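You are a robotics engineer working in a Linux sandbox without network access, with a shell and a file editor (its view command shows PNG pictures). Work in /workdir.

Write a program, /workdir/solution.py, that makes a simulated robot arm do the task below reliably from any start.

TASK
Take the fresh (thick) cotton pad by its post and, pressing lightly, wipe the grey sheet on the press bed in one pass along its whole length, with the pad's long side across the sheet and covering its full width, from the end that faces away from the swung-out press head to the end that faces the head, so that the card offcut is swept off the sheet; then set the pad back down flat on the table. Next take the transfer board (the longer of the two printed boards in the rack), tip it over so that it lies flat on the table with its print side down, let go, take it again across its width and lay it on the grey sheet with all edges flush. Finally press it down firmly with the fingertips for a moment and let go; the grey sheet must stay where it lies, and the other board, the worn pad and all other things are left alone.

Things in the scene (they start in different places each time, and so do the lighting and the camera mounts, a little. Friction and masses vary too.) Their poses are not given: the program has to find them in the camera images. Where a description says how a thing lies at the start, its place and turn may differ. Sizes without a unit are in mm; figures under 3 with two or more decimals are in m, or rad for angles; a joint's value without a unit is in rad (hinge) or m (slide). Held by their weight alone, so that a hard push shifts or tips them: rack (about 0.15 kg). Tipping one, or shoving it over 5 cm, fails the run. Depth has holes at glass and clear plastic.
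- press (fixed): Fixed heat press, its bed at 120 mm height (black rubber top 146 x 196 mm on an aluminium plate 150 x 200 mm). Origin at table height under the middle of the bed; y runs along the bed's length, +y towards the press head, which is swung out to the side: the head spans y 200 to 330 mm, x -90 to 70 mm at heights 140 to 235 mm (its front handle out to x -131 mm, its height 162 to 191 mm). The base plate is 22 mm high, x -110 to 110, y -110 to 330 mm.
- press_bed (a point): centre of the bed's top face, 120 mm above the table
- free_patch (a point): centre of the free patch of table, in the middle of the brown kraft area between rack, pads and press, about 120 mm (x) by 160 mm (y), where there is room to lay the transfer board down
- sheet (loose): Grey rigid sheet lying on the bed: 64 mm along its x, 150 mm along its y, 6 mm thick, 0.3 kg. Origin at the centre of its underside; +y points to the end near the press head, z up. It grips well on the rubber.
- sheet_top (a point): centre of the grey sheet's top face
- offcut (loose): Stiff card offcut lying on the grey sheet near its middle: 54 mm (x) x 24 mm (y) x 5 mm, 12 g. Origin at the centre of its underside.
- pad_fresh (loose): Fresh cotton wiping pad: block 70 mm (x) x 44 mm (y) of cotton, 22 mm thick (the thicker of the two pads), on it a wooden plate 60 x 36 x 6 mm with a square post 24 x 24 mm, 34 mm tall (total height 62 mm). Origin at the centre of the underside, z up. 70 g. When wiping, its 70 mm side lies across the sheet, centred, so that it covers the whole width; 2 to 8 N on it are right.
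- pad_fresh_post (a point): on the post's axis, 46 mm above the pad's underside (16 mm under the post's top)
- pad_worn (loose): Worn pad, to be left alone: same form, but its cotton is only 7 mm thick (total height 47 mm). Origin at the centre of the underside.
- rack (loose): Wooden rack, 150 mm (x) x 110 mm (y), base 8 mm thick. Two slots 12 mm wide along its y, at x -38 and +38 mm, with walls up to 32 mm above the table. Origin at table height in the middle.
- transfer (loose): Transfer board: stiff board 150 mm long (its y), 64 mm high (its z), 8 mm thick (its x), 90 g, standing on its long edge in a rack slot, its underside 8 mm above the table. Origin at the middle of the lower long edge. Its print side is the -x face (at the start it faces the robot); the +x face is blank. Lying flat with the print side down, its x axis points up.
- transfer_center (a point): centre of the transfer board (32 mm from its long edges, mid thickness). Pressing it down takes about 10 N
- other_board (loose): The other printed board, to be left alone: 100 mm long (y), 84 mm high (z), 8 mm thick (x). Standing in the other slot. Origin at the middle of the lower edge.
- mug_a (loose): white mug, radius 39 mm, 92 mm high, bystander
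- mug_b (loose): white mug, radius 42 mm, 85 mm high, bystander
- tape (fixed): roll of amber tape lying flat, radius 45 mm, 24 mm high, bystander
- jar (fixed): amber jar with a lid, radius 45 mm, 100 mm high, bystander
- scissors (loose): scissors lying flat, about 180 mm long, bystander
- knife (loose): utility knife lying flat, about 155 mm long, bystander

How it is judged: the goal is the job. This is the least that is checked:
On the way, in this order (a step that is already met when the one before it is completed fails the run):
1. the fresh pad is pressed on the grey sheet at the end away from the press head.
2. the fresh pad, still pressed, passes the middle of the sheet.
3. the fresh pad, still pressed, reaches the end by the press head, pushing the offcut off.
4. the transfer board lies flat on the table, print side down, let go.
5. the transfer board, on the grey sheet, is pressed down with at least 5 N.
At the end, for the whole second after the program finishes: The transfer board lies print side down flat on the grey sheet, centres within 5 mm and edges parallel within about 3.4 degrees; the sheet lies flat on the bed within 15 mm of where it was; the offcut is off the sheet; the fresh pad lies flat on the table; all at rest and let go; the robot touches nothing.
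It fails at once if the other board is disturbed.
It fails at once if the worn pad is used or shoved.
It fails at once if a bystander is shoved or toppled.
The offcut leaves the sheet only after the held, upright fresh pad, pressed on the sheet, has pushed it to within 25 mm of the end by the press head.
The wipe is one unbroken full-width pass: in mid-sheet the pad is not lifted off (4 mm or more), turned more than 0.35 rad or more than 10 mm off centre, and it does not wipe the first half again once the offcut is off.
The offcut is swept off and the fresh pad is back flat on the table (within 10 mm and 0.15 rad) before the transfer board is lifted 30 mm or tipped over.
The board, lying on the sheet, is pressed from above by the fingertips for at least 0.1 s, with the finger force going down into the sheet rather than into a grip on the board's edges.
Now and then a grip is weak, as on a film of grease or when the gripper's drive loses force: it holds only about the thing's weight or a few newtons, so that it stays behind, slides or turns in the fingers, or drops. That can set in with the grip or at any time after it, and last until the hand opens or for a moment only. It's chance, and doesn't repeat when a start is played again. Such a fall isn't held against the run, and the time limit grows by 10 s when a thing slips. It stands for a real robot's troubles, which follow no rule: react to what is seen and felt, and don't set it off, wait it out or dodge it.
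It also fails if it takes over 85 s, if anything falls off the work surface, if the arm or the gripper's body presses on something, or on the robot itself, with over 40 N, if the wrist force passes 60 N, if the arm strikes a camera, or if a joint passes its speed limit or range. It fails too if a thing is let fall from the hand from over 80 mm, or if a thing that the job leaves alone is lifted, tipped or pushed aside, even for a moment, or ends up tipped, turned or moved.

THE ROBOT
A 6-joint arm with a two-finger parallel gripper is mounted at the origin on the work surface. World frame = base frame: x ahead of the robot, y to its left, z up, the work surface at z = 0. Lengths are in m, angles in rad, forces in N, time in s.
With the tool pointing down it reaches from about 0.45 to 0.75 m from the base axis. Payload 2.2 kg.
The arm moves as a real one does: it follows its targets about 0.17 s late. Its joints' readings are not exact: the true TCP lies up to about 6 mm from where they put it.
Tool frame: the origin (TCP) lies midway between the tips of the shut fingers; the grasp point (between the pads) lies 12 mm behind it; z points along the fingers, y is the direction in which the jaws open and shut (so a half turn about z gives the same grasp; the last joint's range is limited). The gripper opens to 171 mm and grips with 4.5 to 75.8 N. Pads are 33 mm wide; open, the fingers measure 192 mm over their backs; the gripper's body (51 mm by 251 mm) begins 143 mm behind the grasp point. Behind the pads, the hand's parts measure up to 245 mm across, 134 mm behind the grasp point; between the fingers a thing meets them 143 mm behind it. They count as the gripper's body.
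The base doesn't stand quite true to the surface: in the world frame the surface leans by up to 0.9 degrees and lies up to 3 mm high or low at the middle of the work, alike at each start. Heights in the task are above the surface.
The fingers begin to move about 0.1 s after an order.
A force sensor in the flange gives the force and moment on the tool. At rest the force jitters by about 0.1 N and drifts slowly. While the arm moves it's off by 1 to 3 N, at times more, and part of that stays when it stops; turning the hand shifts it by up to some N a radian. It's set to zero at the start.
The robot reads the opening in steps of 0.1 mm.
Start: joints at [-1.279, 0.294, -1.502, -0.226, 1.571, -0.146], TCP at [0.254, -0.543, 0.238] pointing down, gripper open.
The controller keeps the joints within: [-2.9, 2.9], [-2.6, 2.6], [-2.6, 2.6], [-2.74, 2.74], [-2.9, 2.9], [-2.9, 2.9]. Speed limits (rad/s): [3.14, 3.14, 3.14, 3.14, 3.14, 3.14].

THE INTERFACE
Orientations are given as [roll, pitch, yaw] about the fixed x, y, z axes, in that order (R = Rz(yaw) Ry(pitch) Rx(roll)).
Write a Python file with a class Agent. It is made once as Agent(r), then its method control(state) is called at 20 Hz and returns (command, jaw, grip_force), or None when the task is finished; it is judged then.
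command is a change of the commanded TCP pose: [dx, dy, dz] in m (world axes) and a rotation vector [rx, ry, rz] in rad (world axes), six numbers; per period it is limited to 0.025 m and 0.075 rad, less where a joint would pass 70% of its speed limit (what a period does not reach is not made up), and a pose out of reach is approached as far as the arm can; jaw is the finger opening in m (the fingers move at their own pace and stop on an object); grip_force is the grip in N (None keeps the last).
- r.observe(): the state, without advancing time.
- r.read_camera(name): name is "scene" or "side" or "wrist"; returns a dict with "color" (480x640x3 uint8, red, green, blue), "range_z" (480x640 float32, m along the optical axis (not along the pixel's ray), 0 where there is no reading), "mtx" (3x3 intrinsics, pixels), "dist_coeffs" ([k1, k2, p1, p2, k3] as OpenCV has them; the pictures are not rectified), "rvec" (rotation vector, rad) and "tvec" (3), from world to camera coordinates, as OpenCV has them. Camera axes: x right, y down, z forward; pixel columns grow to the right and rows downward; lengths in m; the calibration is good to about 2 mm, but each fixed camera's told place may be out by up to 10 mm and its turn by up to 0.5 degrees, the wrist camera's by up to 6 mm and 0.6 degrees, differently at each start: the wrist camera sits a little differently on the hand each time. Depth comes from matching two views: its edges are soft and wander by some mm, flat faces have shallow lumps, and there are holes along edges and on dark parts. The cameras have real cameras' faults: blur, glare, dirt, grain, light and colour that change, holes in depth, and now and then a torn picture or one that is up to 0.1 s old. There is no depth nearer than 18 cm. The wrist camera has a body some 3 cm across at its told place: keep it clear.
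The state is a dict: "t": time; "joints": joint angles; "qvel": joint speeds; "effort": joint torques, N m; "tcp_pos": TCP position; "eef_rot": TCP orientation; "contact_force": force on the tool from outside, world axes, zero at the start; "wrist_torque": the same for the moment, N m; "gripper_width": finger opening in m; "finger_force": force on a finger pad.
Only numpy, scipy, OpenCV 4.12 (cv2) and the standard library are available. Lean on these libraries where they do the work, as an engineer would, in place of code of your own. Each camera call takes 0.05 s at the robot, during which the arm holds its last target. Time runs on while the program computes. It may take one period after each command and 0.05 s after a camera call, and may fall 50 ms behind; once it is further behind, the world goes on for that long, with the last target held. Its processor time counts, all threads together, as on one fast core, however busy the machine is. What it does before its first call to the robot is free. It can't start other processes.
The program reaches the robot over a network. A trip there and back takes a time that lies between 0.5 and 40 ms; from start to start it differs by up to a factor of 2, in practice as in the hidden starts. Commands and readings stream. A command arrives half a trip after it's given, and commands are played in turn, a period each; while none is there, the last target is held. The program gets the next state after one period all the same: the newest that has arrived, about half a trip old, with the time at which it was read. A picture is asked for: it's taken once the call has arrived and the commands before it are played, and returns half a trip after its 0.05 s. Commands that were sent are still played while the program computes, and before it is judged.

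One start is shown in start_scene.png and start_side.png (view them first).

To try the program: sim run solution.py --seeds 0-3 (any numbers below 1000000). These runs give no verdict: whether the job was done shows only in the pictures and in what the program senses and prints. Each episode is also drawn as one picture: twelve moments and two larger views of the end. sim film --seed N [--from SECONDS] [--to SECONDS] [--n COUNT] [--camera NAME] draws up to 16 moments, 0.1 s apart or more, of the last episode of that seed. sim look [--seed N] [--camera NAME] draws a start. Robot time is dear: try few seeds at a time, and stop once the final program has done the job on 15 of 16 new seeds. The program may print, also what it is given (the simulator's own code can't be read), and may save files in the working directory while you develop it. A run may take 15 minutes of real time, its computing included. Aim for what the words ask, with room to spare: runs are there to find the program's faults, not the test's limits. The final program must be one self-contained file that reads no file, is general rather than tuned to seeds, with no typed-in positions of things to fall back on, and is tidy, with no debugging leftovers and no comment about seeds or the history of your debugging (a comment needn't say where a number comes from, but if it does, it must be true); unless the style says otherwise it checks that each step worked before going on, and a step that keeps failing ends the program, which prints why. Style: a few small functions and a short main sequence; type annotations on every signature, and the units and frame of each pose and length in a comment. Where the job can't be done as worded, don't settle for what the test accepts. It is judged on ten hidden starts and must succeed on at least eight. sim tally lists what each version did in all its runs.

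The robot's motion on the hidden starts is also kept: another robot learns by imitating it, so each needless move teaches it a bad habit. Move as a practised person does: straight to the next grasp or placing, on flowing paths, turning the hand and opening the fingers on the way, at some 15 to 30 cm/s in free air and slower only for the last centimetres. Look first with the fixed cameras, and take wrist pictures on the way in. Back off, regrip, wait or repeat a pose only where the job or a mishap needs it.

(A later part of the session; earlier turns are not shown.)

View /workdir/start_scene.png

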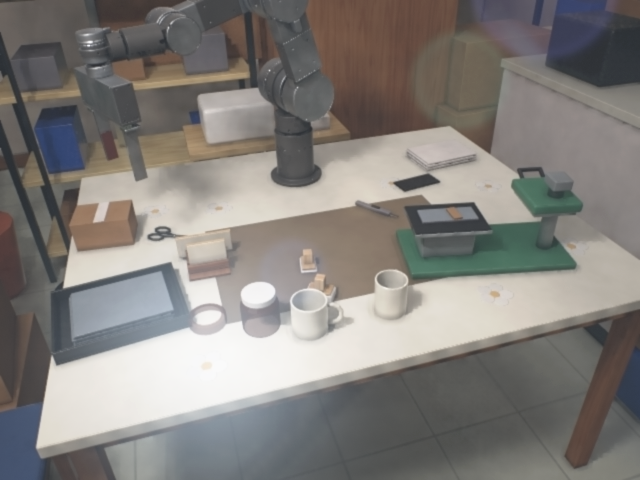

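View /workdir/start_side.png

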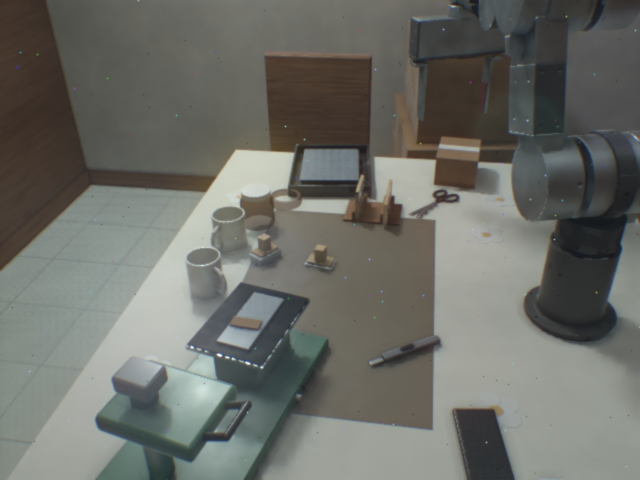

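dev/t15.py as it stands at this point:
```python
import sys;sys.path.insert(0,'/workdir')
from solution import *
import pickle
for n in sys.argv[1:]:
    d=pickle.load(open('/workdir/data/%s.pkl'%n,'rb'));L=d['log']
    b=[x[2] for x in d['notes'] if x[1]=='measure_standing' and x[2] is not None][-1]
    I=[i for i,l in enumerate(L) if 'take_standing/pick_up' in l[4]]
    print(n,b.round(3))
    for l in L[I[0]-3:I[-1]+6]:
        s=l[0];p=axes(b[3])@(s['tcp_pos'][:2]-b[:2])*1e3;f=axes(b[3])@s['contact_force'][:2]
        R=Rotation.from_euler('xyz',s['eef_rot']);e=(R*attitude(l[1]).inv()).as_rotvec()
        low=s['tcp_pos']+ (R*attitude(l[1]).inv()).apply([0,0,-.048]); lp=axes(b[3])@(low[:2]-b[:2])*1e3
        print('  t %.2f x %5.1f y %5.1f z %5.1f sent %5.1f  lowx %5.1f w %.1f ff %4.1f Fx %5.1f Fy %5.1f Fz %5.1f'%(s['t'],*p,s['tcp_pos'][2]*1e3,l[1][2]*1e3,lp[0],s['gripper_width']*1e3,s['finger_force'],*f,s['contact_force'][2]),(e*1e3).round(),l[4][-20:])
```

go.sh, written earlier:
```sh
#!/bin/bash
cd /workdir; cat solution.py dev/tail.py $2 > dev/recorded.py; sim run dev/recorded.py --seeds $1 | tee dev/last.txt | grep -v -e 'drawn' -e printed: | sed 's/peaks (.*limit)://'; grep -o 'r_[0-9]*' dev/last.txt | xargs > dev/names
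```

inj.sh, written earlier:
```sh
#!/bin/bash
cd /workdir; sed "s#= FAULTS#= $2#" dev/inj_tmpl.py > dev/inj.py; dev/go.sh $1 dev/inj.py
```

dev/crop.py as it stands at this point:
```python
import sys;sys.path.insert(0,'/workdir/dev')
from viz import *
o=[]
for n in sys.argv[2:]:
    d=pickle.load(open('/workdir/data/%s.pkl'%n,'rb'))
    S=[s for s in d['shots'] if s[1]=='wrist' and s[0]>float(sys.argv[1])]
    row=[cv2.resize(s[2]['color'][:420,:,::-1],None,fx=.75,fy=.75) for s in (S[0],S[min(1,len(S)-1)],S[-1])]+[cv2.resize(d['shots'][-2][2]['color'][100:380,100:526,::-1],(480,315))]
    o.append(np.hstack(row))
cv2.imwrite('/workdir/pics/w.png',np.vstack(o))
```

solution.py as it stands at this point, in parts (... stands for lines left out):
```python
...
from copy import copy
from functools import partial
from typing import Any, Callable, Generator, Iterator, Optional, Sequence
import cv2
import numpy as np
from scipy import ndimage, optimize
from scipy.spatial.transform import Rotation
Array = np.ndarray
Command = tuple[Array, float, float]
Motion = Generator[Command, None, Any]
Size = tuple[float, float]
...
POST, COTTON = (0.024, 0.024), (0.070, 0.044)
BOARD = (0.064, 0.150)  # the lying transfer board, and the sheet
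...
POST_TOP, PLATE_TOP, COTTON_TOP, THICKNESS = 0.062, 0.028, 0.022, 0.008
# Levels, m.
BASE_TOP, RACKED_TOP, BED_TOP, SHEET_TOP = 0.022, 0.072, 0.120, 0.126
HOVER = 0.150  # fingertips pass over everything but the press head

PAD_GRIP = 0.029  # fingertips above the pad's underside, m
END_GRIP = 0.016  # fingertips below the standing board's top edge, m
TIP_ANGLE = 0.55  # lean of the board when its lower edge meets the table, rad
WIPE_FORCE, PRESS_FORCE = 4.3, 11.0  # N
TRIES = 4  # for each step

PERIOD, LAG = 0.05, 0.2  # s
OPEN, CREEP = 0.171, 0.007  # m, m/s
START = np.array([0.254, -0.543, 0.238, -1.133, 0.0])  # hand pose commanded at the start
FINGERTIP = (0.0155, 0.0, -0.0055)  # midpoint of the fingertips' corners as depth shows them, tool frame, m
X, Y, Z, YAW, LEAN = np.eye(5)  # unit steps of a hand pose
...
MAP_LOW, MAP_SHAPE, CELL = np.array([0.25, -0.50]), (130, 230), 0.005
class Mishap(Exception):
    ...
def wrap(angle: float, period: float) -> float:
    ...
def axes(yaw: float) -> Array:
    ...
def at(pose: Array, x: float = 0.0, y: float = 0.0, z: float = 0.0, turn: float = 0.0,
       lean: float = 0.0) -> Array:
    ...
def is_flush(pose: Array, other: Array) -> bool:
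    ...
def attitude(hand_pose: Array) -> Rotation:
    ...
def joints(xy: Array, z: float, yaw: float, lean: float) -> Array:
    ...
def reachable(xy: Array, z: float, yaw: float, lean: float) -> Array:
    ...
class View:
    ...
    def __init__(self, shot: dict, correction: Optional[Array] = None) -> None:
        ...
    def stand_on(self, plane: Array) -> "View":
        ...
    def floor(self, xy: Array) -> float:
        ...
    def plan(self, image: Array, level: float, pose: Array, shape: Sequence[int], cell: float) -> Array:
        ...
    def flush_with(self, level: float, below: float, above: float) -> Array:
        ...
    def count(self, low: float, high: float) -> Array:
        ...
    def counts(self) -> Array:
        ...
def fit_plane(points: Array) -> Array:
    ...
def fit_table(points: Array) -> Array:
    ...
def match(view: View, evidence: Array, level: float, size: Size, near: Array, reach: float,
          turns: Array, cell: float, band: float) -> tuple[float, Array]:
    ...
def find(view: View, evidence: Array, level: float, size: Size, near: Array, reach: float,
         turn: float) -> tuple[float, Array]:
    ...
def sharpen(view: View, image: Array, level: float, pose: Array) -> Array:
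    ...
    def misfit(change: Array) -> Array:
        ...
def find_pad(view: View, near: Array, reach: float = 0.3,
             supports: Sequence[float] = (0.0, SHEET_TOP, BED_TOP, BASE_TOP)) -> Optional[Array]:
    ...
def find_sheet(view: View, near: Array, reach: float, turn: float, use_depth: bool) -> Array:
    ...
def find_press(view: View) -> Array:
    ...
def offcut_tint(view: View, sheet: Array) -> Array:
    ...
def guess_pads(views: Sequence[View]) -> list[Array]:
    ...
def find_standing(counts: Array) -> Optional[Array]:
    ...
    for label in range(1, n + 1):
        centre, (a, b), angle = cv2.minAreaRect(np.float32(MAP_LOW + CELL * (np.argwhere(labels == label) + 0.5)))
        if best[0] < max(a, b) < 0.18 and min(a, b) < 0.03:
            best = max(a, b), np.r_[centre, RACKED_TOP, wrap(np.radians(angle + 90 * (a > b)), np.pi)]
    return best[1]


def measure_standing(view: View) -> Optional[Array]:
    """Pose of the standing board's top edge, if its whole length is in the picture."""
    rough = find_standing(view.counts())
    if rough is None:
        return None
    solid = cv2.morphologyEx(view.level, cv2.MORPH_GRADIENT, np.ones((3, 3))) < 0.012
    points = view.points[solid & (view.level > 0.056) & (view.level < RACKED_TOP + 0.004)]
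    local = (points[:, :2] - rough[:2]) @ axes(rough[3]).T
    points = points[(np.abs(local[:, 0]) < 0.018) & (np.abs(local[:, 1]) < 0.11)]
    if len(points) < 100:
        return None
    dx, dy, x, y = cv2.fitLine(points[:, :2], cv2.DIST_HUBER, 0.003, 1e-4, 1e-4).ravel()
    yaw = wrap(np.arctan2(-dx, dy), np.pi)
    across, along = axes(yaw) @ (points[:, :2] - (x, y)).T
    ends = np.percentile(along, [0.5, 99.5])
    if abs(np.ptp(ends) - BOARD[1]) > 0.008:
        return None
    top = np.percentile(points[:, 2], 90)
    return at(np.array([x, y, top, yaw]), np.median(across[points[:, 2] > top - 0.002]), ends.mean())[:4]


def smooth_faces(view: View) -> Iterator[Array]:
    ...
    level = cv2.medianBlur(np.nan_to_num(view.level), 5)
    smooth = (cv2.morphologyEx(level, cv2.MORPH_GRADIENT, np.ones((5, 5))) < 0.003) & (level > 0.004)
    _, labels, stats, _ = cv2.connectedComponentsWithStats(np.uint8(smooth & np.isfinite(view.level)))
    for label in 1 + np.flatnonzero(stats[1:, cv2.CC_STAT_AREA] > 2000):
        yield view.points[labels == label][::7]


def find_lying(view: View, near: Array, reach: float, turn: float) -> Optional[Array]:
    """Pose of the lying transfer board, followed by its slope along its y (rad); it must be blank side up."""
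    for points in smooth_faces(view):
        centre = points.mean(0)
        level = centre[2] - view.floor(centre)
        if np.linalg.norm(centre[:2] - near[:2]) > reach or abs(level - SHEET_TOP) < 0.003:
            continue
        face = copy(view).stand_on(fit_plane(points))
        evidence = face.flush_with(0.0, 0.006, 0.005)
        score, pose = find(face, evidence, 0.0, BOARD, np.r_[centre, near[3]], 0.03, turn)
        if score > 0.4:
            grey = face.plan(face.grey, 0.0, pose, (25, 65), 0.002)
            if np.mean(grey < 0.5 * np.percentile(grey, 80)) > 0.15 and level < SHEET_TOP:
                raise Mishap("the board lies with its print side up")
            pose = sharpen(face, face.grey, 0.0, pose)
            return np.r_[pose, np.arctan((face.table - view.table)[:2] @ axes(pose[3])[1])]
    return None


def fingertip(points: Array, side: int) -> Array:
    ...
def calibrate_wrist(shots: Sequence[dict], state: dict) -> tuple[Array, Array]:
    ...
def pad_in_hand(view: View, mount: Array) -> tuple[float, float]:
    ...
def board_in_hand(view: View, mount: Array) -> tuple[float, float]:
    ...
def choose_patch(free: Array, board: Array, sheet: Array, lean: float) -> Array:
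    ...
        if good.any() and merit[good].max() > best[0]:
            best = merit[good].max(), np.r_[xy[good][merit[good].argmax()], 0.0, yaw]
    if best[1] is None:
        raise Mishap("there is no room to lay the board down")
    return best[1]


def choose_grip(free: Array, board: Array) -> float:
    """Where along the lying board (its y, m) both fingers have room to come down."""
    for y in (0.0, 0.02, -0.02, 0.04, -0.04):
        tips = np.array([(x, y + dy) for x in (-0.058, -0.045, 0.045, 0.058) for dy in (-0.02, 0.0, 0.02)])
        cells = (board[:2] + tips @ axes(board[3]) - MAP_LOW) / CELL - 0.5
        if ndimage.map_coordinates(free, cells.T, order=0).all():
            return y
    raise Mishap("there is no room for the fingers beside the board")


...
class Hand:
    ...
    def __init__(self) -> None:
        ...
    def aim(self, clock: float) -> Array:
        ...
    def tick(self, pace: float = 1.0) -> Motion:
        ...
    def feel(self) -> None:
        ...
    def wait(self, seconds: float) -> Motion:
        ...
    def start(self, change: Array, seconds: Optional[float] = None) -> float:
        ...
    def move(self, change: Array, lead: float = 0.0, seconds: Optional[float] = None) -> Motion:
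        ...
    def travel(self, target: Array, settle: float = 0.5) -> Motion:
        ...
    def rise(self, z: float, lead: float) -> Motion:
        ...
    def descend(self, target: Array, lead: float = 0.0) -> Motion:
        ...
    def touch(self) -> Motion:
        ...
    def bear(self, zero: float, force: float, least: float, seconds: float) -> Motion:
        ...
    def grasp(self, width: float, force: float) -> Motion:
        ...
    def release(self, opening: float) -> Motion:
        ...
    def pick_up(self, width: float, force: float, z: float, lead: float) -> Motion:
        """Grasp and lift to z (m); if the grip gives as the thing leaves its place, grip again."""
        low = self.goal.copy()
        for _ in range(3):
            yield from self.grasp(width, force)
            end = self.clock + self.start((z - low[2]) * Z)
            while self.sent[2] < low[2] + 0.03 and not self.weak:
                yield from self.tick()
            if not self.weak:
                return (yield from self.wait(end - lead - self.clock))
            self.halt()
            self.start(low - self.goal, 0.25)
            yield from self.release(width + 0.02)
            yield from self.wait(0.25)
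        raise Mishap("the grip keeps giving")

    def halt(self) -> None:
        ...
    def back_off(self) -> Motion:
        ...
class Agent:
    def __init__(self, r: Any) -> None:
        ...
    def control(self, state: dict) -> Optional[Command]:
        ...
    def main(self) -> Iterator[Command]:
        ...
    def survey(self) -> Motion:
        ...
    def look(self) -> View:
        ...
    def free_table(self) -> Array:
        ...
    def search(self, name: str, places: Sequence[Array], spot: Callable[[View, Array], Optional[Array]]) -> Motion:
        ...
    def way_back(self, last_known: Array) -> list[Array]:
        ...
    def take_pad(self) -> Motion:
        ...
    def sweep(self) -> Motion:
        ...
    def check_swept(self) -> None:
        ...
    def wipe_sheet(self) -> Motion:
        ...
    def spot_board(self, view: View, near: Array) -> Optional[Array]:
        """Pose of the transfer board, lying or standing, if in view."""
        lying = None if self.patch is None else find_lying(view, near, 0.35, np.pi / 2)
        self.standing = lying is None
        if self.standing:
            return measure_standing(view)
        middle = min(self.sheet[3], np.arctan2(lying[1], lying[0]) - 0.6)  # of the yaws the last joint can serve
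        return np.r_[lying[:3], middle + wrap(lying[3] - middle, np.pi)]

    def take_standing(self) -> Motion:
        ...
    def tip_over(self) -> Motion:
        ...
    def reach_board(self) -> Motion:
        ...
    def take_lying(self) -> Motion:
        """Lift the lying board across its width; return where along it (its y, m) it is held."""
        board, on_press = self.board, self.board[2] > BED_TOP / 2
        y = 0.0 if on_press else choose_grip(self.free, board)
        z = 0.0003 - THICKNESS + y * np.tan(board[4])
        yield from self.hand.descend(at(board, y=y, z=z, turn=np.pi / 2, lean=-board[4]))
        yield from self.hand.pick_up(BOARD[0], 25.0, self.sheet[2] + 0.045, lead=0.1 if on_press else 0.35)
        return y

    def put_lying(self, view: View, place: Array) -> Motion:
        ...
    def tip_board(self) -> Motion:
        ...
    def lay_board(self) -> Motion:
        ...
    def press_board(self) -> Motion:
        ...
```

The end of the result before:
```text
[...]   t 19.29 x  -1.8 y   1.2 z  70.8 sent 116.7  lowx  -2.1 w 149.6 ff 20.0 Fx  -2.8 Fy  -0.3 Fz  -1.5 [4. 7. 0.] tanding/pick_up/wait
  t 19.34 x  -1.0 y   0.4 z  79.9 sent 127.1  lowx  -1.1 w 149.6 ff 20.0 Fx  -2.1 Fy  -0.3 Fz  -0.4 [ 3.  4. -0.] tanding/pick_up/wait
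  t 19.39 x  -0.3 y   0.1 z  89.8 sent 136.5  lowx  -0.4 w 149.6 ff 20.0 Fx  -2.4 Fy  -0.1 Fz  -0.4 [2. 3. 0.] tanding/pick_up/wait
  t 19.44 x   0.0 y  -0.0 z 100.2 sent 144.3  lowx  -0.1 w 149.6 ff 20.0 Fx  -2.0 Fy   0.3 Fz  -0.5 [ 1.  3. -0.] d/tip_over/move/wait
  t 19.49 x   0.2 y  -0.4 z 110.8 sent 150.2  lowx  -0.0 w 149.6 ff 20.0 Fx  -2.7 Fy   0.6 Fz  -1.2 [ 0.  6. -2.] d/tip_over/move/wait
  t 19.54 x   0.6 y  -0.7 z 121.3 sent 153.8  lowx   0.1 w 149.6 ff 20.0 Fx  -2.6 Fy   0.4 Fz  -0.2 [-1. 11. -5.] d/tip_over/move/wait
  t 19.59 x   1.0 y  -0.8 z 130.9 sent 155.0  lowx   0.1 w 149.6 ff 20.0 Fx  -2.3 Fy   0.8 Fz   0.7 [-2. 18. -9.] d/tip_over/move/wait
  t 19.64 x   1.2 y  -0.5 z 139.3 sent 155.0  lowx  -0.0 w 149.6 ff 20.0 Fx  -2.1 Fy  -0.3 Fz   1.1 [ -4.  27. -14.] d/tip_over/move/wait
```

```bash
cd /workdir && python3 - <<'E'
s=open('solution.py').read()
a='''            yield from self.grasp(width, force)
            end = '''
b='''            yield from self.grasp(width, force)
            self.start(0.0025 * outwards, 0.2)  # the TCP swings inwards as the joints reverse
            end = '''
assert a in s
s=s.replace(a,b)
a='''        low = self.goal.copy()
'''
b=a+'''        outwards = low * (X + Y) / np.linalg.norm(low[:2])
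'''
assert s.count(a)==1
s=s.replace(a,b)
open('solution.py','w').write(s)
E
dev/go.sh 44-45; sim tally | tail -2;  python3 dev/sum.py $(cat dev/names); python3 dev/t15.py $(cat dev/names) | cut -c1-90
```

```text
seed 44: ran (34.05 s, 0.1 s of it while the program computed)
   {'wrist_N': 10.47, 'joint_speed': 0.48}
    saved r_1799221648851 t=32.6
seed 45: ran (35.21 s)
   {'wrist_N': 10.22, 'joint_speed': 0.44}
    saved r_1799221648245 t=33.8
2 run
version 15, dev/recorded.py: 2 runs, on seeds 44-45; peak wrist force 10 N, highest fall 40 mm, largest shift of a thing to be left alone 1 mm
The program as it stands hasn't run.
r_1799221648851 rack rough [-2.  1. -9.] patch [0.49, 0.02, -0.6] landed [ 6.4 -3.1  5.2] tipF 3.3 maxF 10.4
      wipe 2.9..6.3 press 10.0 dz 0.2 touch [(0.45, 5.5), (0.6, 9.8), (0.6, 10.3), (0.5, 7.9)] s2-s1 [ 1.8 -0.3 -3. ] FLUSH [ 1.1  0.4 -2.2] elbow -2.35 [(18.9, 'tip_board/reach_board/tip_over/move/wait')] looks 2
r_1799221648245 rack rough [ -1.  -4. -46.] patch [0.65, 0.08, 0.5] landed [ 0.8 -2.1  0.5] tipF 3.4 maxF 10.3
      wipe 1.6..6.1 press 10.2 dz -0.1 touch [(0.45, 6.8), (0.55, 6.8), (0.55, 7.9), (0.55, 8.9)] s2-s1 [ 1.6  0.1 -3. ] FLUSH [1.4 0.1 0.6] elbow -1.96 [] looks 2
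r_1799221648851 [ 0.529 -0.308  0.071 -0.417]
  t 17.37 x  -0.1 y   0.0 z  84.0 sent  57.7  lowx  -0.2 w 171.0 ff  0.0 Fx  -0.3 Fy  -0.9
  t 17.42 x  -0.4 y   0.1 z  76.6 sent  55.7  lowx  -0.5 w 171.0 ff  0.0 Fx   0.5 Fy  -0.5
  t 17.47 x  -0.7 y   0.2 z  70.0 sent  55.2  lowx  -0.9 w 171.0 ff  0.0 Fx  -0.2 Fy  -0.2
  t 17.52 x  -1.0 y   0.2 z  64.4 sent  55.2  lowx  -1.2 w 171.0 ff  0.0 Fx  -0.6 Fy  -0.5
  t 17.57 x  -1.2 y   0.3 z  60.2 sent  55.2  lowx  -1.4 w 171.0 ff  0.0 Fx  -0.5 Fy  -0.0
  t 17.62 x  -1.1 y   0.2 z  57.7 sent  55.2  lowx  -1.3 w 171.0 ff  0.0 Fx  -0.4 Fy  -0.6
  t 17.67 x  -0.5 y   0.1 z  56.7 sent  55.2  lowx  -0.7 w 169.6 ff  0.0 Fx  -0.6 Fy  -0.7
  t 17.72 x   0.3 y  -0.1 z  56.7 sent  55.2  lowx   0.3 w 165.0 ff  0.0 Fx  -0.2 Fy  -0.6
  t 17.77 x   1.0 y  -0.3 z  56.9 sent  55.2  lowx   1.1 w 159.3 ff  0.0 Fx  -0.3 Fy  -0.5
  t 17.82 x   1.3 y  -0.4 z  56.9 sent  55.2  lowx   1.4 w 153.1 ff  0.0 Fx  -0.3 Fy  -0.4
  t 17.87 x   1.2 y  -0.4 z  56.8 sent  56.5  lowx   1.3 w 149.7 ff 20.0 Fx  -0.1 Fy  -0.6
  t 17.92 x   1.2 y  -0.4 z  56.8 sent  60.1  lowx   1.3 w 149.7 ff 20.0 Fx  -0.3 Fy  -0.6
  t 17.97 x   1.2 y  -0.4 z  56.8 sent  66.0  lowx   1.3 w 149.7 ff 20.0 Fx  -0.2 Fy  -0.2
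  t 18.02 x   1.1 y  -0.4 z  56.8 sent  73.9  lowx   1.2 w 149.7 ff 20.0 Fx   0.3 Fy  -0.6
  t 18.07 x   0.1 y  -0.1 z  57.0 sent  83.2  lowx  -0.0 w 149.7 ff 20.0 Fx  -0.1 Fy  -0.3
  t 18.12 x  -0.7 y   0.1 z  58.8 sent  93.7  lowx  -1.0 w 149.7 ff 20.0 Fx   0.1 Fy   0.2
  t 18.17 x  -0.3 y  -0.0 z  63.0 sent 104.7  lowx  -0.7 w 149.7 ff 20.0 Fx   0.3 Fy  -0.2
  t 18.22 x   0.3 y  -0.2 z  69.5 sent 115.8  lowx  -0.1 w 149.7 ff 20.0 Fx  -0.2 Fy   0.2
  t 18.27 x   0.9 y  -0.4 z  77.9 sent 126.3  lowx   0.6 w 149.7 ff 20.0 Fx  -0.6 Fy  -1.0
  t 18.32 x   1.5 y  -0.4 z  87.7 sent 135.8  lowx   1.3 w 149.7 ff 20.0 Fx  -0.2 Fy  -0.8
  t 18.37 x   2.2 y  -0.5 z  98.3 sent 143.7  lowx   1.9 w 149.7 ff 20.0 Fx  -0.4 Fy  -1.0
  t 18.42 x   2.8 y  -0.7 z 109.2 sent 149.8  lowx   2.5 w 149.7 ff 20.0 Fx  -1.3 Fy  -0.3
  t 18.47 x   3.4 y  -0.9 z 119.9 sent 153.6  lowx   2.9 w 149.7 ff 20.0 Fx  -0.1 Fy  -0.8
  t 18.52 x   3.8 y  -0.9 z 129.6 sent 155.0  lowx   3.0 w 149.7 ff 20.0 Fx   0.1 Fy  -0.5
  t 18.57 x   3.8 y  -0.8 z 137.9 sent 155.0  lowx   2.6 w 149.7 ff 20.0 Fx   0.0 Fy  -0.8
r_1799221648245 [ 0.493 -0.216  0.07   0.046]
  t 18.43 x   0.2 y  -0.2 z  84.5 sent  57.2  lowx   0.2 w 171.0 ff  0.0 Fx  -1.2 Fy   1.6
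  t 18.48 x  -0.1 y  -0.1 z  77.1 sent  55.0  lowx  -0.1 w 171.0 ff  0.0 Fx  -1.7 Fy   1.3
  t 18.52 x  -0.3 y   0.0 z  70.4 sent  54.5  lowx  -0.4 w 171.0 ff  0.0 Fx  -1.3 Fy   1.7
  t 18.57 x  -0.6 y   0.1 z  64.8 sent  54.5  lowx  -0.7 w 171.0 ff  0.0 Fx  -0.5 Fy   1.0
  t 18.62 x  -0.8 y   0.2 z  60.5 sent  54.5  lowx  -0.9 w 171.0 ff  0.0 Fx  -1.1 Fy   1.4
  t 18.68 x  -0.8 y   0.2 z  57.7 sent  54.5  lowx  -0.9 w 171.0 ff  0.0 Fx  -1.1 Fy   1.5
  t 18.73 x  -0.4 y  -0.0 z  56.4 sent  54.5  lowx  -0.5 w 169.6 ff  0.0 Fx  -1.4 Fy   1.6
  t 18.77 x   0.2 y  -0.4 z  56.1 sent  54.5  lowx   0.2 w 165.0 ff  0.0 Fx  -1.5 Fy   1.7
  t 18.82 x   0.8 y  -0.7 z  56.2 sent  54.5  lowx   0.9 w 159.3 ff  0.0 Fx  -1.4 Fy   1.5
  t 18.88 x   1.1 y  -0.8 z  56.3 sent  54.5  lowx   1.2 w 153.1 ff  0.0 Fx  -1.0 Fy   1.6
  t 18.93 x   1.1 y  -0.8 z  56.2 sent  55.7  lowx   1.2 w 149.7 ff 20.0 Fx  -1.4 Fy   1.7
  t 18.98 x   1.2 y  -0.8 z  56.2 sent  59.3  lowx   1.3 w 149.7 ff 20.0 Fx  -1.1 Fy   2.1
  t 19.02 x   1.2 y  -0.8 z  56.2 sent  65.2  lowx   1.3 w 149.7 ff 20.0 Fx  -1.2 Fy   2.0
  t 19.07 x   1.1 y  -0.8 z  56.2 sent  73.0  lowx   1.2 w 149.7 ff 20.0 Fx  -0.7 Fy   1.6
  t 19.12 x   0.2 y  -0.3 z  56.3 sent  82.4  lowx   0.1 w 149.7 ff 20.0 Fx  -1.2 Fy   1.8
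  t 19.18 x  -0.9 y   0.4 z  57.6 sent  92.9  lowx  -1.2 w 149.7 ff 20.0 Fx  -0.2 Fy   1.8
  t 19.23 x  -1.0 y   0.5 z  61.9 sent 103.9  lowx  -1.3 w 149.7 ff 20.0 Fx  -1.3 Fy   2.1
  t 19.27 x  -0.1 y  -0.2 z  69.0 sent 115.0  lowx  -0.4 w 149.7 ff 20.0 Fx  -0.9 Fy   1.6
  t 19.32 x   0.9 y  -0.8 z  77.8 sent 125.6  lowx   0.7 w 149.7 ff 20.0 Fx  -0.5 Fy   1.1
  t 19.38 x   1.5 y  -1.0 z  87.6 sent 135.2  lowx   1.4 w 149.7 ff 20.0 Fx  -1.3 Fy   1.5
  t 19.43 x   2.0 y  -1.2 z  98.0 sent 143.3  lowx   1.8 w 149.7 ff 20.0 Fx  -0.8 Fy   1.8
  t 19.48 x   2.4 y  -1.5 z 108.8 sent 149.4  lowx   2.1 w 149.7 ff 20.0 Fx  -0.7 Fy   1.4
  t 19.52 x   2.8 y  -1.8 z 119.3 sent 153.4  lowx   2.4 w 149.7 ff 20.0 Fx  -0.7 Fy   1.9
  t 19.57 x   3.4 y  -1.9 z 129.2 sent 155.0  lowx   2.7 w 149.7 ff 20.0 Fx  -1.9 Fy   0.9
  t 19.62 x   4.0 y  -1.8 z 137.8 sent 155.0  lowx   3.0 w 149.7 ff 20.0 Fx  -1.4 Fy   0.9
```

```bash
cd /workdir && cat > dev/t16.py <<'E'
import sys,pickle,numpy as np
import matplotlib; matplotlib.use('Agg'); import matplotlib.pyplot as P
E
python3 - <<'E'
import pickle,numpy as np,glob
np.set_printoptions(precision=1,suppress=True,linewidth=250)
for f in sorted(glob.glob('/workdir/data/r_*.pkl'))[-6:]:
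    L=pickle.load(open(f,'rb'))['log']
    F=np.array([l[0]['contact_force'][2] for l in L])
    T=[i for i,l in enumerate(L) if l[4].endswith('sweep/touch')];b=T[-1];z=np.median(F[b-8:b-1])
    g=[i for i,l in enumerate(L) if l[4].endswith('sweep/bear')]
    print(f[-17:],'zero %.1f'%z,'after',F[g[-1]+12:g[-1]+20].mean().round(1)); print(F[g[0]:g[-1]+8]-z)
L=pickle.load(open('/workdir/data/r_1799221648851.pkl','rb'))['log']
for l in L:
    s=l[0]
    if 18.7<s['t']<21.6: print('%.2f z%.0f w%.1f ff%.1f grip %.0f Fz %.1f'%(s['t'],s['tcp_pos'][2]*1e3,s['gripper_width']*1e3,s['finger_force'],l[3],s['contact_force'][2]),end=' | ')
E
```

```text
1799221435469.pkl zero -0.2 after -0.3
[ 4.3  6.   7.4  5.6  3.8  3.2  3.6  3.3  3.4  3.3  2.6  3.   4.   4.7  5.6  5.7  6.   5.5  5.1  5.3  5.4  4.8  5.6  5.4  5.1  5.8  4.9  4.3  4.2  4.2  6.   5.9  6.2  6.2  5.2  5.1  5.1  5.5  5.   4.9  5.2  5.4  5.5  5.4  5.1  4.9  5.1  4.7  1.5
 -2.7 -3.4]
1799221436333.pkl zero -1.3 after -0.5
[ 3.7  2.2  5.2  4.9  4.2  4.1  3.8  4.   5.1  5.   4.7  4.4  4.6  4.6  4.5  4.5  4.7  4.9  4.8  5.7  5.9  5.4  5.3  5.2  4.8  5.6  5.1  5.1  5.3  5.2  4.8  4.8  4.4  4.5  4.5  4.4  4.6  4.3  3.5  3.9  3.5  3.7  4.1  4.1  4.1  3.6  3.   2.6  0.4
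 -2.  -2.4]
1799221438520.pkl zero -0.9 after -0.4
[ 3.5  5.3  6.5  5.8  4.5  4.7  4.1  4.3  4.6  3.6  2.4  2.8  2.6  3.4  4.3  4.3  4.7  4.3  4.4  5.1  5.2  5.7  5.5  5.7  5.   4.9  4.6  5.1  5.1  6.3  5.8  5.2  5.3  5.4  6.   4.4  5.2  3.8  3.9  4.7  3.7  4.   3.9  3.6  3.6  3.4  2.8  1.7 -0.9
 -2.1 -1.7]
1799221438981.pkl zero -1.0 after -0.6
[ 2.4  5.1  6.4  6.3  4.3  3.9  3.9  3.7  3.4  3.2  3.5  3.3  4.   4.3  4.   4.5  4.8  4.9  4.8  4.5  4.8  4.9  5.1  5.   5.3  5.4  4.9  4.8  4.9  5.2  5.7  5.5  4.9  4.4  4.8  4.2  3.9  4.6  4.8  4.9  4.8  4.8  4.6  4.7  3.7  4.4  3.9  3.5  1.1
 -2.1 -2.2]
1799221648245.pkl zero -0.8 after -0.4
[ 2.8  5.2  6.8  6.8  5.1  5.   4.6  4.2  4.1  4.   3.2  1.9  1.6  2.1  2.9  3.4  3.8  3.8  3.6  3.7  4.1  3.4  4.3  4.4  5.2  5.2  5.2  5.   4.7  4.5  4.8  5.7  5.8  6.1  5.8  4.8  5.   4.7  5.2  5.3  5.8  6.   6.1  5.4  5.3  5.   4.8  4.7  4.7
  4.1  0.3 -2.5 -2.2]
1799221648851.pkl zero -0.8 after -0.3
[ 3.1  3.2  5.5  5.5  5.5  5.   4.9  4.9  4.7  4.7  4.5  3.2  3.   2.9  3.3  4.2  4.5  5.1  5.6  6.3  5.5  5.2  4.7  4.8  4.4  5.   5.6  5.6  5.7  5.5  4.9  5.2  5.4  5.3  5.5  5.7  5.6  5.9  4.8  4.5  4.8  5.2  4.8  4.5  4.3  3.9  4.   3.5  2.6
  0.7 -2.6 -2.6]
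18.72 z152 w149.7 ff20.0 grip 20 Fz -0.1 | 18.77 z153 w149.7 ff20.0 grip 20 Fz -0.3 | 18.82 z154 w149.7 ff20.0 grip 20 Fz -0.5 | 18.87 z154 w149.7 ff15.0 grip 20 Fz -1.3 | 18.92 z155 w149.8 ff8.3 grip 50 Fz -0.5 | 18.97 z155 w149.1 ff50.0 grip 50 Fz -0.9 | 19.02 z156 w149.0 ff50.0 grip 50 Fz -1.0 | 19.07 z156 w149.0 ff50.0 grip 50 Fz -1.3 | 19.12 z157 w149.0 ff50.0 grip 50 Fz -1.6 | 19.17 z157 w149.0 ff50.0 grip 50 Fz -1.4 | 19.22 z157 w149.0 ff50.0 grip 50 Fz -1.5 | 19.27 z157 w149.0 ff50.0 grip 50 Fz -0.8 | 19.32 z158 w149.0 ff50.0 grip 50 Fz -0.5 | 19.37 z158 w149.0 ff50.0 grip 50 Fz -1.0 | 19.42 z158 w149.0 ff50.0 grip 50 Fz -0.8 | 19.47 z158 w149.0 ff50.0 grip 50 Fz -0.4 | 19.52 z158 w149.0 ff50.0 grip 50 Fz -0.2 | 19.57 z158 w149.0 ff50.0 grip 50 Fz -1.2 | 19.62 z158 w149.0 ff50.0 grip 50 Fz -1.4 | 19.67 z158 w149.0 ff50.0 grip 50 Fz -0.6 | 19.72 z158 w149.0 ff50.0 grip 50 Fz -0.7 | 19.77 z158 w149.0 ff50.0 grip 50 Fz -1.7 | 19.82 z158 w149.0 ff50.0 grip 50 Fz -1.3 | 19.87 z158 w149.0 ff50.0 grip 50 Fz -1.0 | 19.92 z158 w149.0 ff50.0 grip 50 Fz -0.5 | 19.97 z156 w149.0 ff50.0 grip 50 Fz -0.1 | 20.02 z154 w149.0 ff50.0 grip 50 Fz 0.1 | 20.07 z150 w149.0 ff50.0 grip 50 Fz 0.5 | 20.12 z145 w149.0 ff50.0 grip 50 Fz -0.2 | 20.17 z138 w149.0 ff50.0 grip 7 Fz -0.6 | 20.22 z131 w149.8 ff6.9 grip 7 Fz -0.5 | 20.27 z123 w149.8 ff7.0 grip 7 Fz -1.0 | 20.32 z114 w149.8 ff7.0 grip 7 Fz -1.5 | 20.37 z105 w149.8 ff7.0 grip 7 Fz -1.7 | 20.42 z96 w149.8 ff7.0 grip 7 Fz -0.6 | 20.47 z87 w149.8 ff7.0 grip 7 Fz -1.8 | 20.52 z79 w149.8 ff7.0 grip 7 Fz -1.2 | 20.57 z71 w149.8 ff7.0 grip 7 Fz -1.7 | 20.62 z64 w149.8 ff7.0 grip 7 Fz -2.3 | 20.67 z58 w149.8 ff7.0 grip 7 Fz -1.6 | 20.72 z53 w149.8 ff7.0 grip 7 Fz -2.0 | 20.77 z49 w149.8 ff7.0 grip 7 Fz -1.7 | 20.82 z46 w149.8 ff7.0 grip 7 Fz -1.2 | 20.87 z44 w149.8 ff7.0 grip 7 Fz 3.1 | 20.92 z43 w149.8 ff7.0 grip 7 Fz 3.3 | 20.97 z41 w149.8 ff7.0 grip 7 Fz 0.6 | 21.02 z39 w149.8 ff7.0 grip 7 Fz 0.4 | 21.07 z36 w149.9 ff7.0 grip 7 Fz 0.4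 | 21.12 z33 w149.9 ff7.0 grip 7 Fz 0.5 | 21.17 z30 w149.9 ff7.0 grip 7 Fz 0.4 | 21.22 z28 w149.9 ff7.0 grip 7 Fz 0.5 | 21.27 z25 w149.9 ff7.0 grip 7 Fz 0.6 | 21.32 z22 w149.9 ff7.0 grip 7 Fz 0.6 | 21.37 z19 w149.9 ff7.0 grip 7 Fz 0.7 | 21.42 z16 w149.9 ff7.0 grip 7 Fz 0.9 | 21.47 z14 w149.9 ff7.0 grip 7 Fz 1.1 | 21.52 z12 w149.9 ff7.0 grip 7 Fz 1.2 | 21.57 z10 w149.9 ff7.0 grip 7 Fz 0.8 |
```

```bash
cd /workdir && sed -i 's/^WIPE_FORCE, PRESS_FORCE = 4.3, 11.0/WIPE_FORCE, PRESS_FORCE = 4.6, 11.0/' solution.py && dev/inj.sh 37-39 "[('tip_board/reach_board/tip_over',0.6)]"; cp dev/names dev/namesA; dev/inj.sh 35-36 "[('lay_board/travel',0.6)]"; sim tally | tail -3
```

```text
seed 37: ran (29.53 s, 0.06 s of it while the program computed)
   {'wrist_N': 11.44, 'joint_speed': 0.54}
    INJECT ('tip_board/reach_board/tip_over', 0.6) 18.46 [ 0.621 -0.269  0.156]
    19.0 s, tip_board: it slipped out of the fingers
    21.5 s, tip_board: the transfer board does not lie where it should
    25.1 s, tip_board: the transfer board is not to be seen
    28.0 s, tip_board: the transfer board does not lie where it should
    Giving up: tip_board failed 4 times.
    saved r_1799221707846 t=28.0
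seed 38: ran (25.9 s, 0.05 s of it while the program computed)
   {'wrist_N': 8.99, 'joint_speed': 0.46}
    INJECT ('tip_board/reach_board/tip_over', 0.6) 18.1 [ 0.461 -0.22   0.154]
    18.6 s, tip_board: it slipped out of the fingers
    21.4 s, tip_board: there is no room for the fingers beside the board
    22.9 s, tip_board: there is no room for the fingers beside the board
    24.4 s, tip_board: there is no room for the fingers beside the board
    Giving up: tip_board failed 4 times.
    saved r_1799221703894 t=24.4
seed 39: ran (39.23 s)
   {'wrist_N': 10.56, 'joint_speed': 0.46}
    INJECT ('tip_board/reach_board/tip_over', 0.6) 18.86 [ 0.563 -0.246  0.154]
    19.4 s, tip_board: it slipped out of the fingers
    26.8 s, tip_board: the board lay on something and had to be moved
    saved r_1799221712830 t=37.8
3 run
seed 35: ran (45.51 s, 0.06 s of it while the program computed)
   {'wrist_N': 10.43, 'joint_speed': 0.44}
    INJECT ('lay_board/travel', 0.6) 26.56 [0.576 0.127 0.162]
    27.1 s, lay_board: it slipped out of the fingers
    36.0 s, lay_board: the board is not flush with the sheet
    saved r_1799221760681 t=44.1
seed 36: ran (43.71 s)
   {'wrist_N': 10.44, 'joint_speed': 0.57}
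    INJECT ('lay_board/travel', 0.6) 28.02 [ 0.45  -0.076  0.164]
    28.5 s, lay_board: it slipped out of the fingers
    31.2 s, lay_board: the board lies with its print side up
    32.7 s, lay_board: the board lies with its print side up
    saved r_1799221759029 t=42.3
2 run
version 16, dev/recorded.py: 3 runs, on seeds 37-39; peak wrist force 11 N, highest fall 78 mm, largest shift of a thing to be left alone 2 mm
version 17, dev/recorded.py: 2 runs, on seeds 35-36; peak wrist force 10 N, highest fall 57 mm, largest shift of a thing to be left alone 7 mm
The program as it stands hasn't run.
```

```bash
cd /workdir && cat dev/crop.py; python3 - <<'E'
import pickle,numpy as np,cv2
names=open('dev/namesA').read().split()+open('dev/names').read().split()
rows=[]
for n in names:
    d=pickle.load(open(f'data/{n}.pkl','rb'))
    t0=[l[0]['t'] for l in d['log'] if 'back_off' in l[4] or 'search' in l[4] and l[0]['t']>17][0]
    S=[s for s in d['shots'] if s[1]=='wrist' and s[0]>=t0]
    S=S[:4]+[S[-1]]
    while len(S)<5:S.append(S[-1])
    r=[]
    for s in S:
        i=cv2.resize(s[2]['color'][...,::-1],(384,288)).copy();cv2.putText(i,'%.1f %s'%(s[0],s[4][-28:]),(3,280),0,.5,(0,255,255),1);r.append(i)
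    rows.append(np.hstack(r))
    print(n,[(round(x[0],1),x[1],None if x[2] is None else np.round(x[2],3).tolist()) for x in d['notes'] if x[0]>=t0 and x[1] in('find_lying','measure_standing','choose_grip')])
cv2.imwrite('pics/w.png',np.vstack(rows))
E
```

View /workdir/pics/w.png

```text
import sys;sys.path.insert(0,'/workdir/dev')
from viz import *
o=[]
for n in sys.argv[2:]:
    d=pickle.load(open('/workdir/data/%s.pkl'%n,'rb'))
    S=[s for s in d['shots'] if s[1]=='wrist' and s[0]>float(sys.argv[1])]
    row=[cv2.resize(s[2]['color'][:420,:,::-1],None,fx=.75,fy=.75) for s in (S[0],S[min(1,len(S)-1)],S[-1])]+[cv2.resize(d['shots'][-2][2]['color'][100:380,100:526,::-1],(480,315))]
    o.append(np.hstack(row))
cv2.imwrite('/workdir/pics/w.png',np.vstack(o))
r_1799221707846 [(19.7, 'find_lying', [0.622, -0.191, 0.005, -0.245, -0.001]), (21.5, 'find_lying', None), (22.3, 'find_lying', None), (22.3, 'measure_standing', None), (23.0, 'find_lying', None), (23.0, 'measure_standing', None), (23.8, 'find_lying', None), (23.8, 'measure_standing', None), (24.4, 'find_lying', None), (24.4, 'measure_standing', None), (25.1, 'find_lying', None), (25.1, 'measure_standing', None), (25.5, 'find_lying', None), (25.5, 'measure_standing', None), (25.9, 'find_lying', None), (25.9, 'measure_standing', None), (26.7, 'find_lying', [0.622, -0.19, 0.006, -0.24, 0.004]), (28.0, 'find_lying', None)]
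r_1799221703894 [(19.3, 'find_lying', [0.523, -0.192, 0.012, 0.442, 0.002]), (21.4, 'find_lying', [0.526, -0.191, 0.012, 0.438, -0.0]), (22.2, 'find_lying', [0.525, -0.191, 0.011, 3.58, -0.003]), (22.9, 'find_lying', [0.526, -0.191, 0.012, 0.435, 0.001]), (23.7, 'find_lying', [0.526, -0.192, 0.012, 3.58, -0.003]), (24.4, 'find_lying', [0.526, -0.191, 0.012, 0.436, 0.001])]
r_1799221712830 [(20.1, 'find_lying', [0.581, -0.198, 0.01, -0.42, -0.03]), (22.0, 'find_lying', [0.582, -0.199, 0.01, -0.419, -0.031]), (22.0, 'choose_grip', 0.0), (28.0, 'find_lying', [0.646, -0.188, 0.005, 2.749, -0.001]), (28.5, 'find_lying', [0.647, -0.189, 0.005, -0.395, 0.001]), (28.5, 'choose_grip', 0.0), (34.9, 'find_lying', [0.643, 0.256, 0.126, 0.003, 0.001])]
r_1799221760681 [(27.8, 'find_lying', None), (27.8, 'measure_standing', None), (28.8, 'find_lying', [0.591, 0.163, 0.0, 2.228, -0.003]), (30.2, 'find_lying', [0.59, 0.165, 0.001, -0.915, 0.001]), (30.2, 'choose_grip', 0.04), (36.0, 'find_lying', None), (36.7, 'find_lying', [0.432, 0.278, 0.125, 3.352, -0.001]), (37.5, 'find_lying', [0.431, 0.278, 0.125, 0.209, 0.0]), (41.6, 'find_lying', [0.432, 0.278, 0.126, 0.201, 0.001])]
r_1799221759029 [(29.2, 'find_lying', None), (29.2, 'measure_standing', None), (30.2, 'find_lying', [0.494, -0.075, 0.005, 2.056, 0.0]), (32.0, 'find_lying', [0.495, -0.076, 0.005, -1.093, 0.0]), (33.5, 'find_lying', [0.494, -0.076, 0.005, -1.1, 0.002]), (34.2, 'find_lying', [0.495, -0.076, 0.005, -1.095, 0.0]), (34.2, 'choose_grip', 0.0), (39.7, 'find_lying', [0.438, 0.125, 0.129, -0.368, 0.001])]
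```

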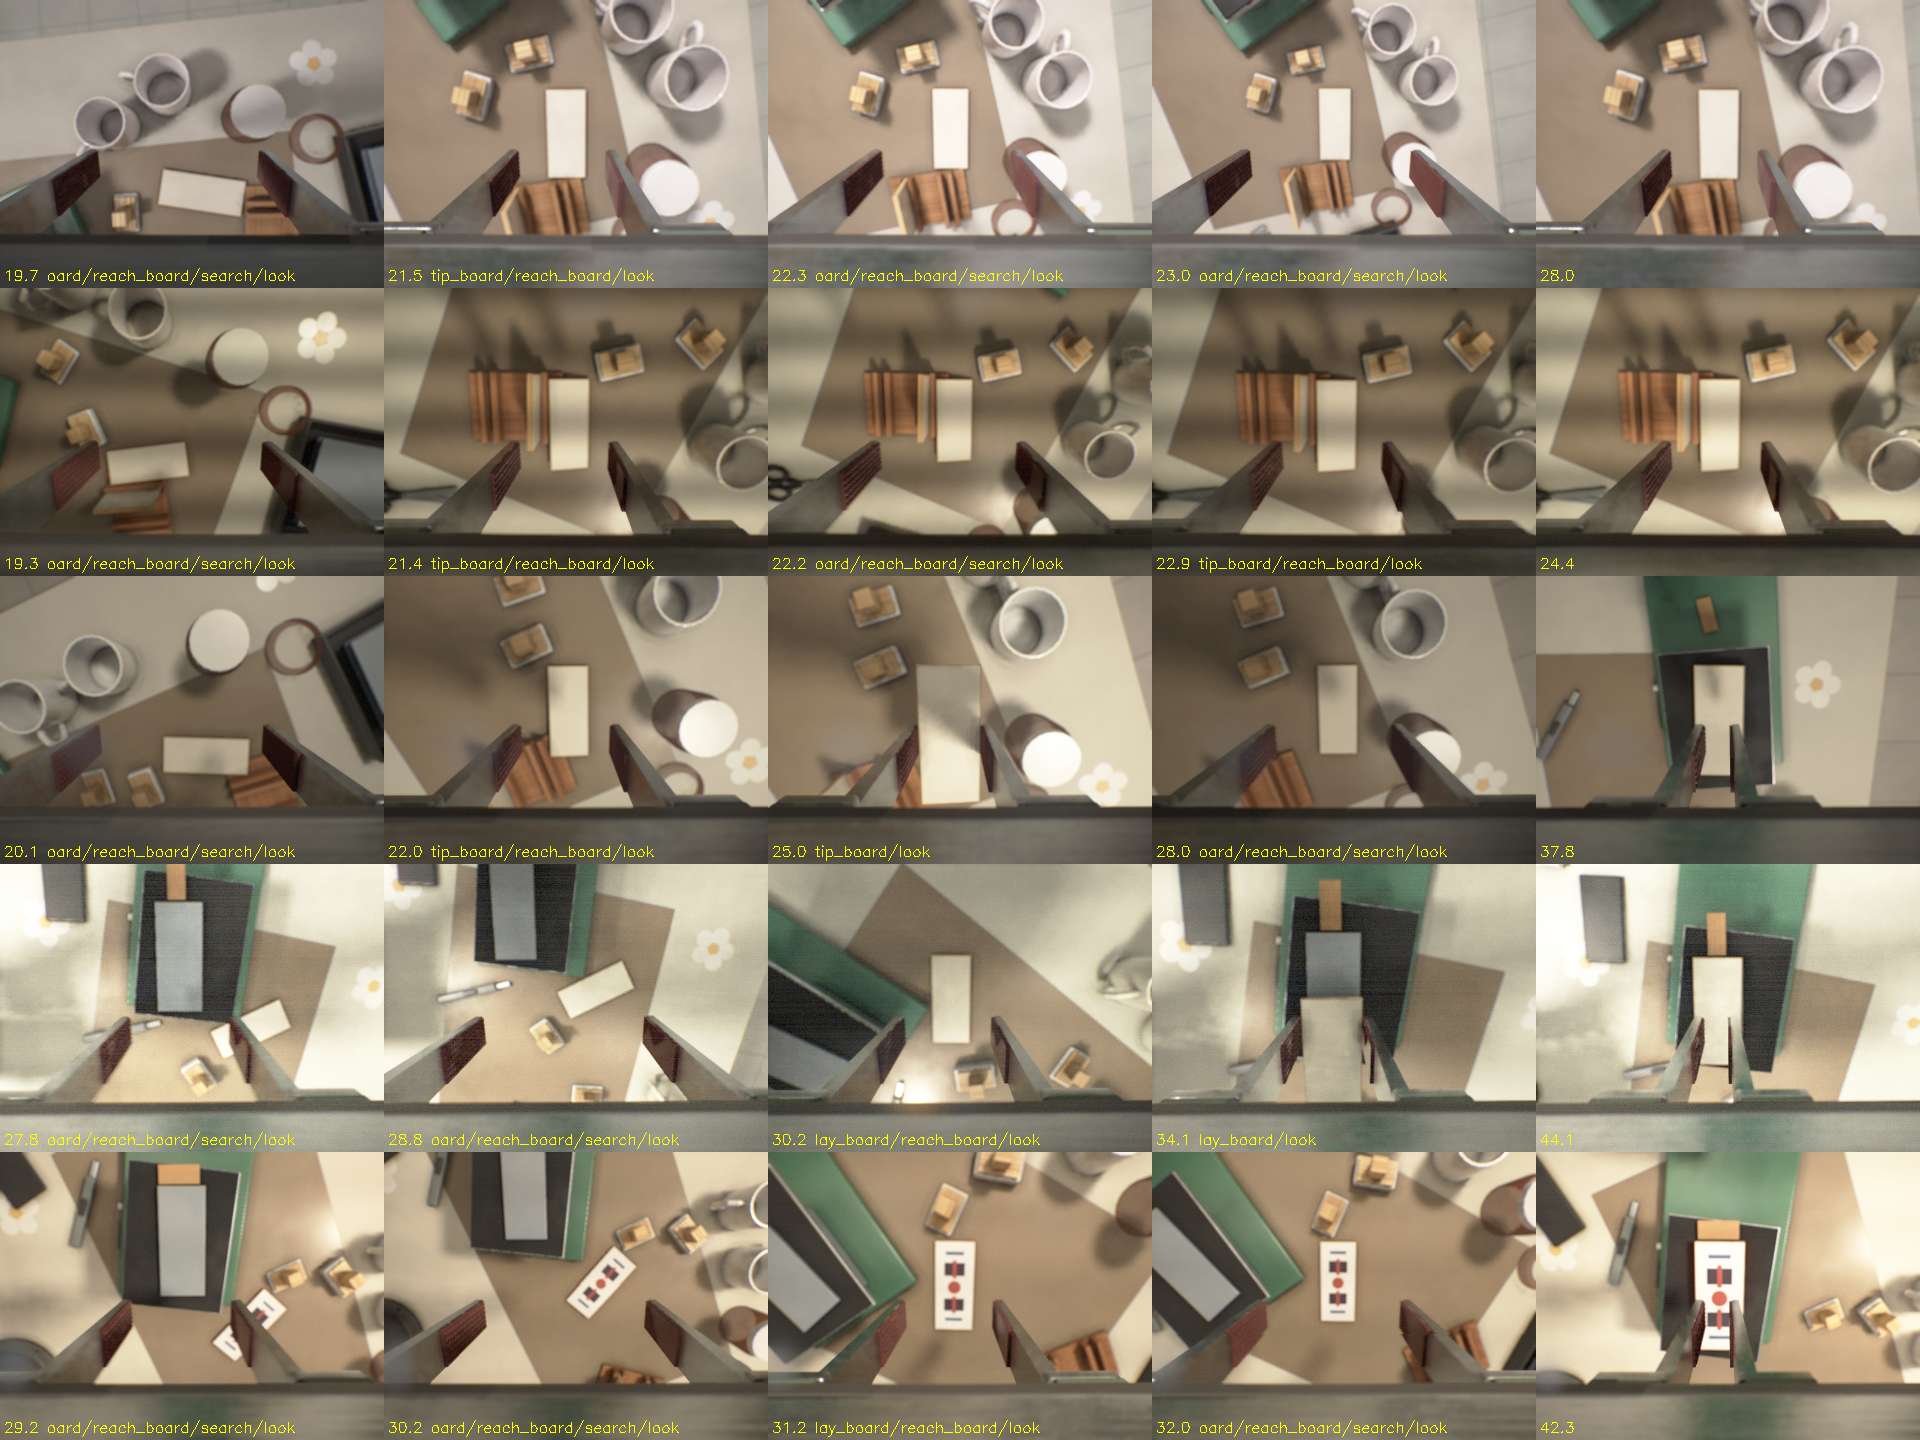

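```bash
cd /workdir && cat > dev/t17.py <<'E'
import sys;sys.path.insert(0,'/workdir')
import solution as S
from solution import *
import pickle,glob
for f in sorted(glob.glob('/workdir/data/r_*.pkl'))[19:]:
    d=pickle.load(open(f,'rb'));o=[]
    for x in d['notes']:
        if x[1]=='find_lying' and x[2] is not None:
            s=[s for s in d['shots'] if s[1]=='wrist' and abs(s[0]-x[0])<1e-6][0]
            v=View(s[2],d['corr']);p=x[2];lev=p[2]-v.floor(p)
            g=v.plan(v.grey,lev,p,(25,65),0.002)
            b=np.percentile(g,80)
            e=cv2.morphologyEx(g,cv2.MORPH_GRADIENT,np.ones((3,3)))
            bh=cv2.morphologyEx(g,cv2.MORPH_BLACKHAT,np.ones((11,11)))
            o.append('%s%.2f/%.2f/%.2f'%('*' if lev>.1 else '',np.mean(g<.5*b),np.mean(e>.25*b),np.mean(bh>.25*b)))
    print(f[-11:-4],*o)
d=pickle.load(open('/workdir/data/r_1799221760681.pkl','rb'))
s=[s for s in d['shots'] if s[1]=='wrist' and abs(s[0]-36.0)<.06][0]
v=View(s[2],d['corr']);sh=[x[2] for x in d['notes'] if x[1]=='find_sheet'][-1]
for p in smooth_faces(v): c=p.mean(0);print(len(p),c-sh[:3],c[2]-v.floor(c))
cv2.imwrite('/workdir/pics/w.png',np.hstack([s[2]['color'][...,::-1],cv2.applyColorMap(np.uint8(np.clip(np.nan_to_num(v.level-.11)/.04,0,1)*255),2)]))
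E
python3 dev/t17.py
```

View /workdir/pics/w.png

```text
0446409 0.00/0.00/0.00 *0.00/0.00/0.00
0447339 0.00/0.00/0.00 *0.00/0.00/0.00
0448843 0.00/0.00/0.00 *0.00/0.00/0.00
0449438 0.00/0.00/0.00 *0.00/0.00/0.00
0479146 0.00/0.00/0.00 *0.00/0.00/0.00
0480540 0.00/0.00/0.00 *0.12/0.01/0.01
0483146 0.00/0.00/0.00 *0.00/0.00/0.00
0485141 0.00/0.00/0.00 *0.00/0.00/0.00
1005162
1005644
1006935
1154494 0.00/0.00/0.00 0.00/0.00/0.00 0.00/0.00/0.00 *0.00/0.00/0.00
1157541 0.00/0.00/0.00 0.00/0.00/0.00 0.00/0.00/0.00 0.00/0.00/0.00 0.00/0.00/0.00 *0.00/0.00/0.00
1158757 0.00/0.00/0.00
1182166
1191011
1193112
1435469 0.00/0.00/0.00 *0.00/0.00/0.00
1436333 0.00/0.00/0.00 *0.00/0.00/0.00
1438520 0.00/0.00/0.00 *0.00/0.00/0.00
1438981 0.00/0.00/0.00 *0.00/0.00/0.00
1648245 0.00/0.00/0.00 *0.00/0.00/0.00
1648851 0.00/0.00/0.00 *0.01/0.00/0.00
1703894 0.00/0.00/0.00 0.00/0.00/0.00 0.00/0.00/0.00 0.00/0.00/0.00 0.00/0.00/0.00 0.00/0.00/0.00
1707846 0.00/0.00/0.00 0.00/0.00/0.00
1712830 0.00/0.00/0.00 0.00/0.00/0.00 0.00/0.00/0.00 0.00/0.00/0.00 *0.00/0.00/0.00
1759029 0.00/0.00/0.00 0.13/0.27/0.21 0.15/0.28/0.22 0.15/0.29/0.22 0.12/0.23/0.21 *0.20/0.29/0.23
1760681 0.00/0.00/0.00 0.00/0.00/0.00 0.00/0.00/0.00 *0.00/0.00/0.00 *0.00/0.00/0.00 *0.00/0.00/0.00
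5213 [ 0.00613646  0.18506335 -0.10741491] 0.021940787799060595
1693 [-0.23169981  0.09760271 -0.11744345] 0.00917477427444306
831 [-0.03370385  0.08977653 -0.005023  ] 0.12219707513598074
1215 [ 0.05349265  0.07934825 -0.00717153] 0.12016840365843635
1844 [-0.00607054  0.01943086  0.00852523] 0.13438898530372875
398 [-0.04043438 -0.03621396 -0.00447881] 0.1200949513821018
```

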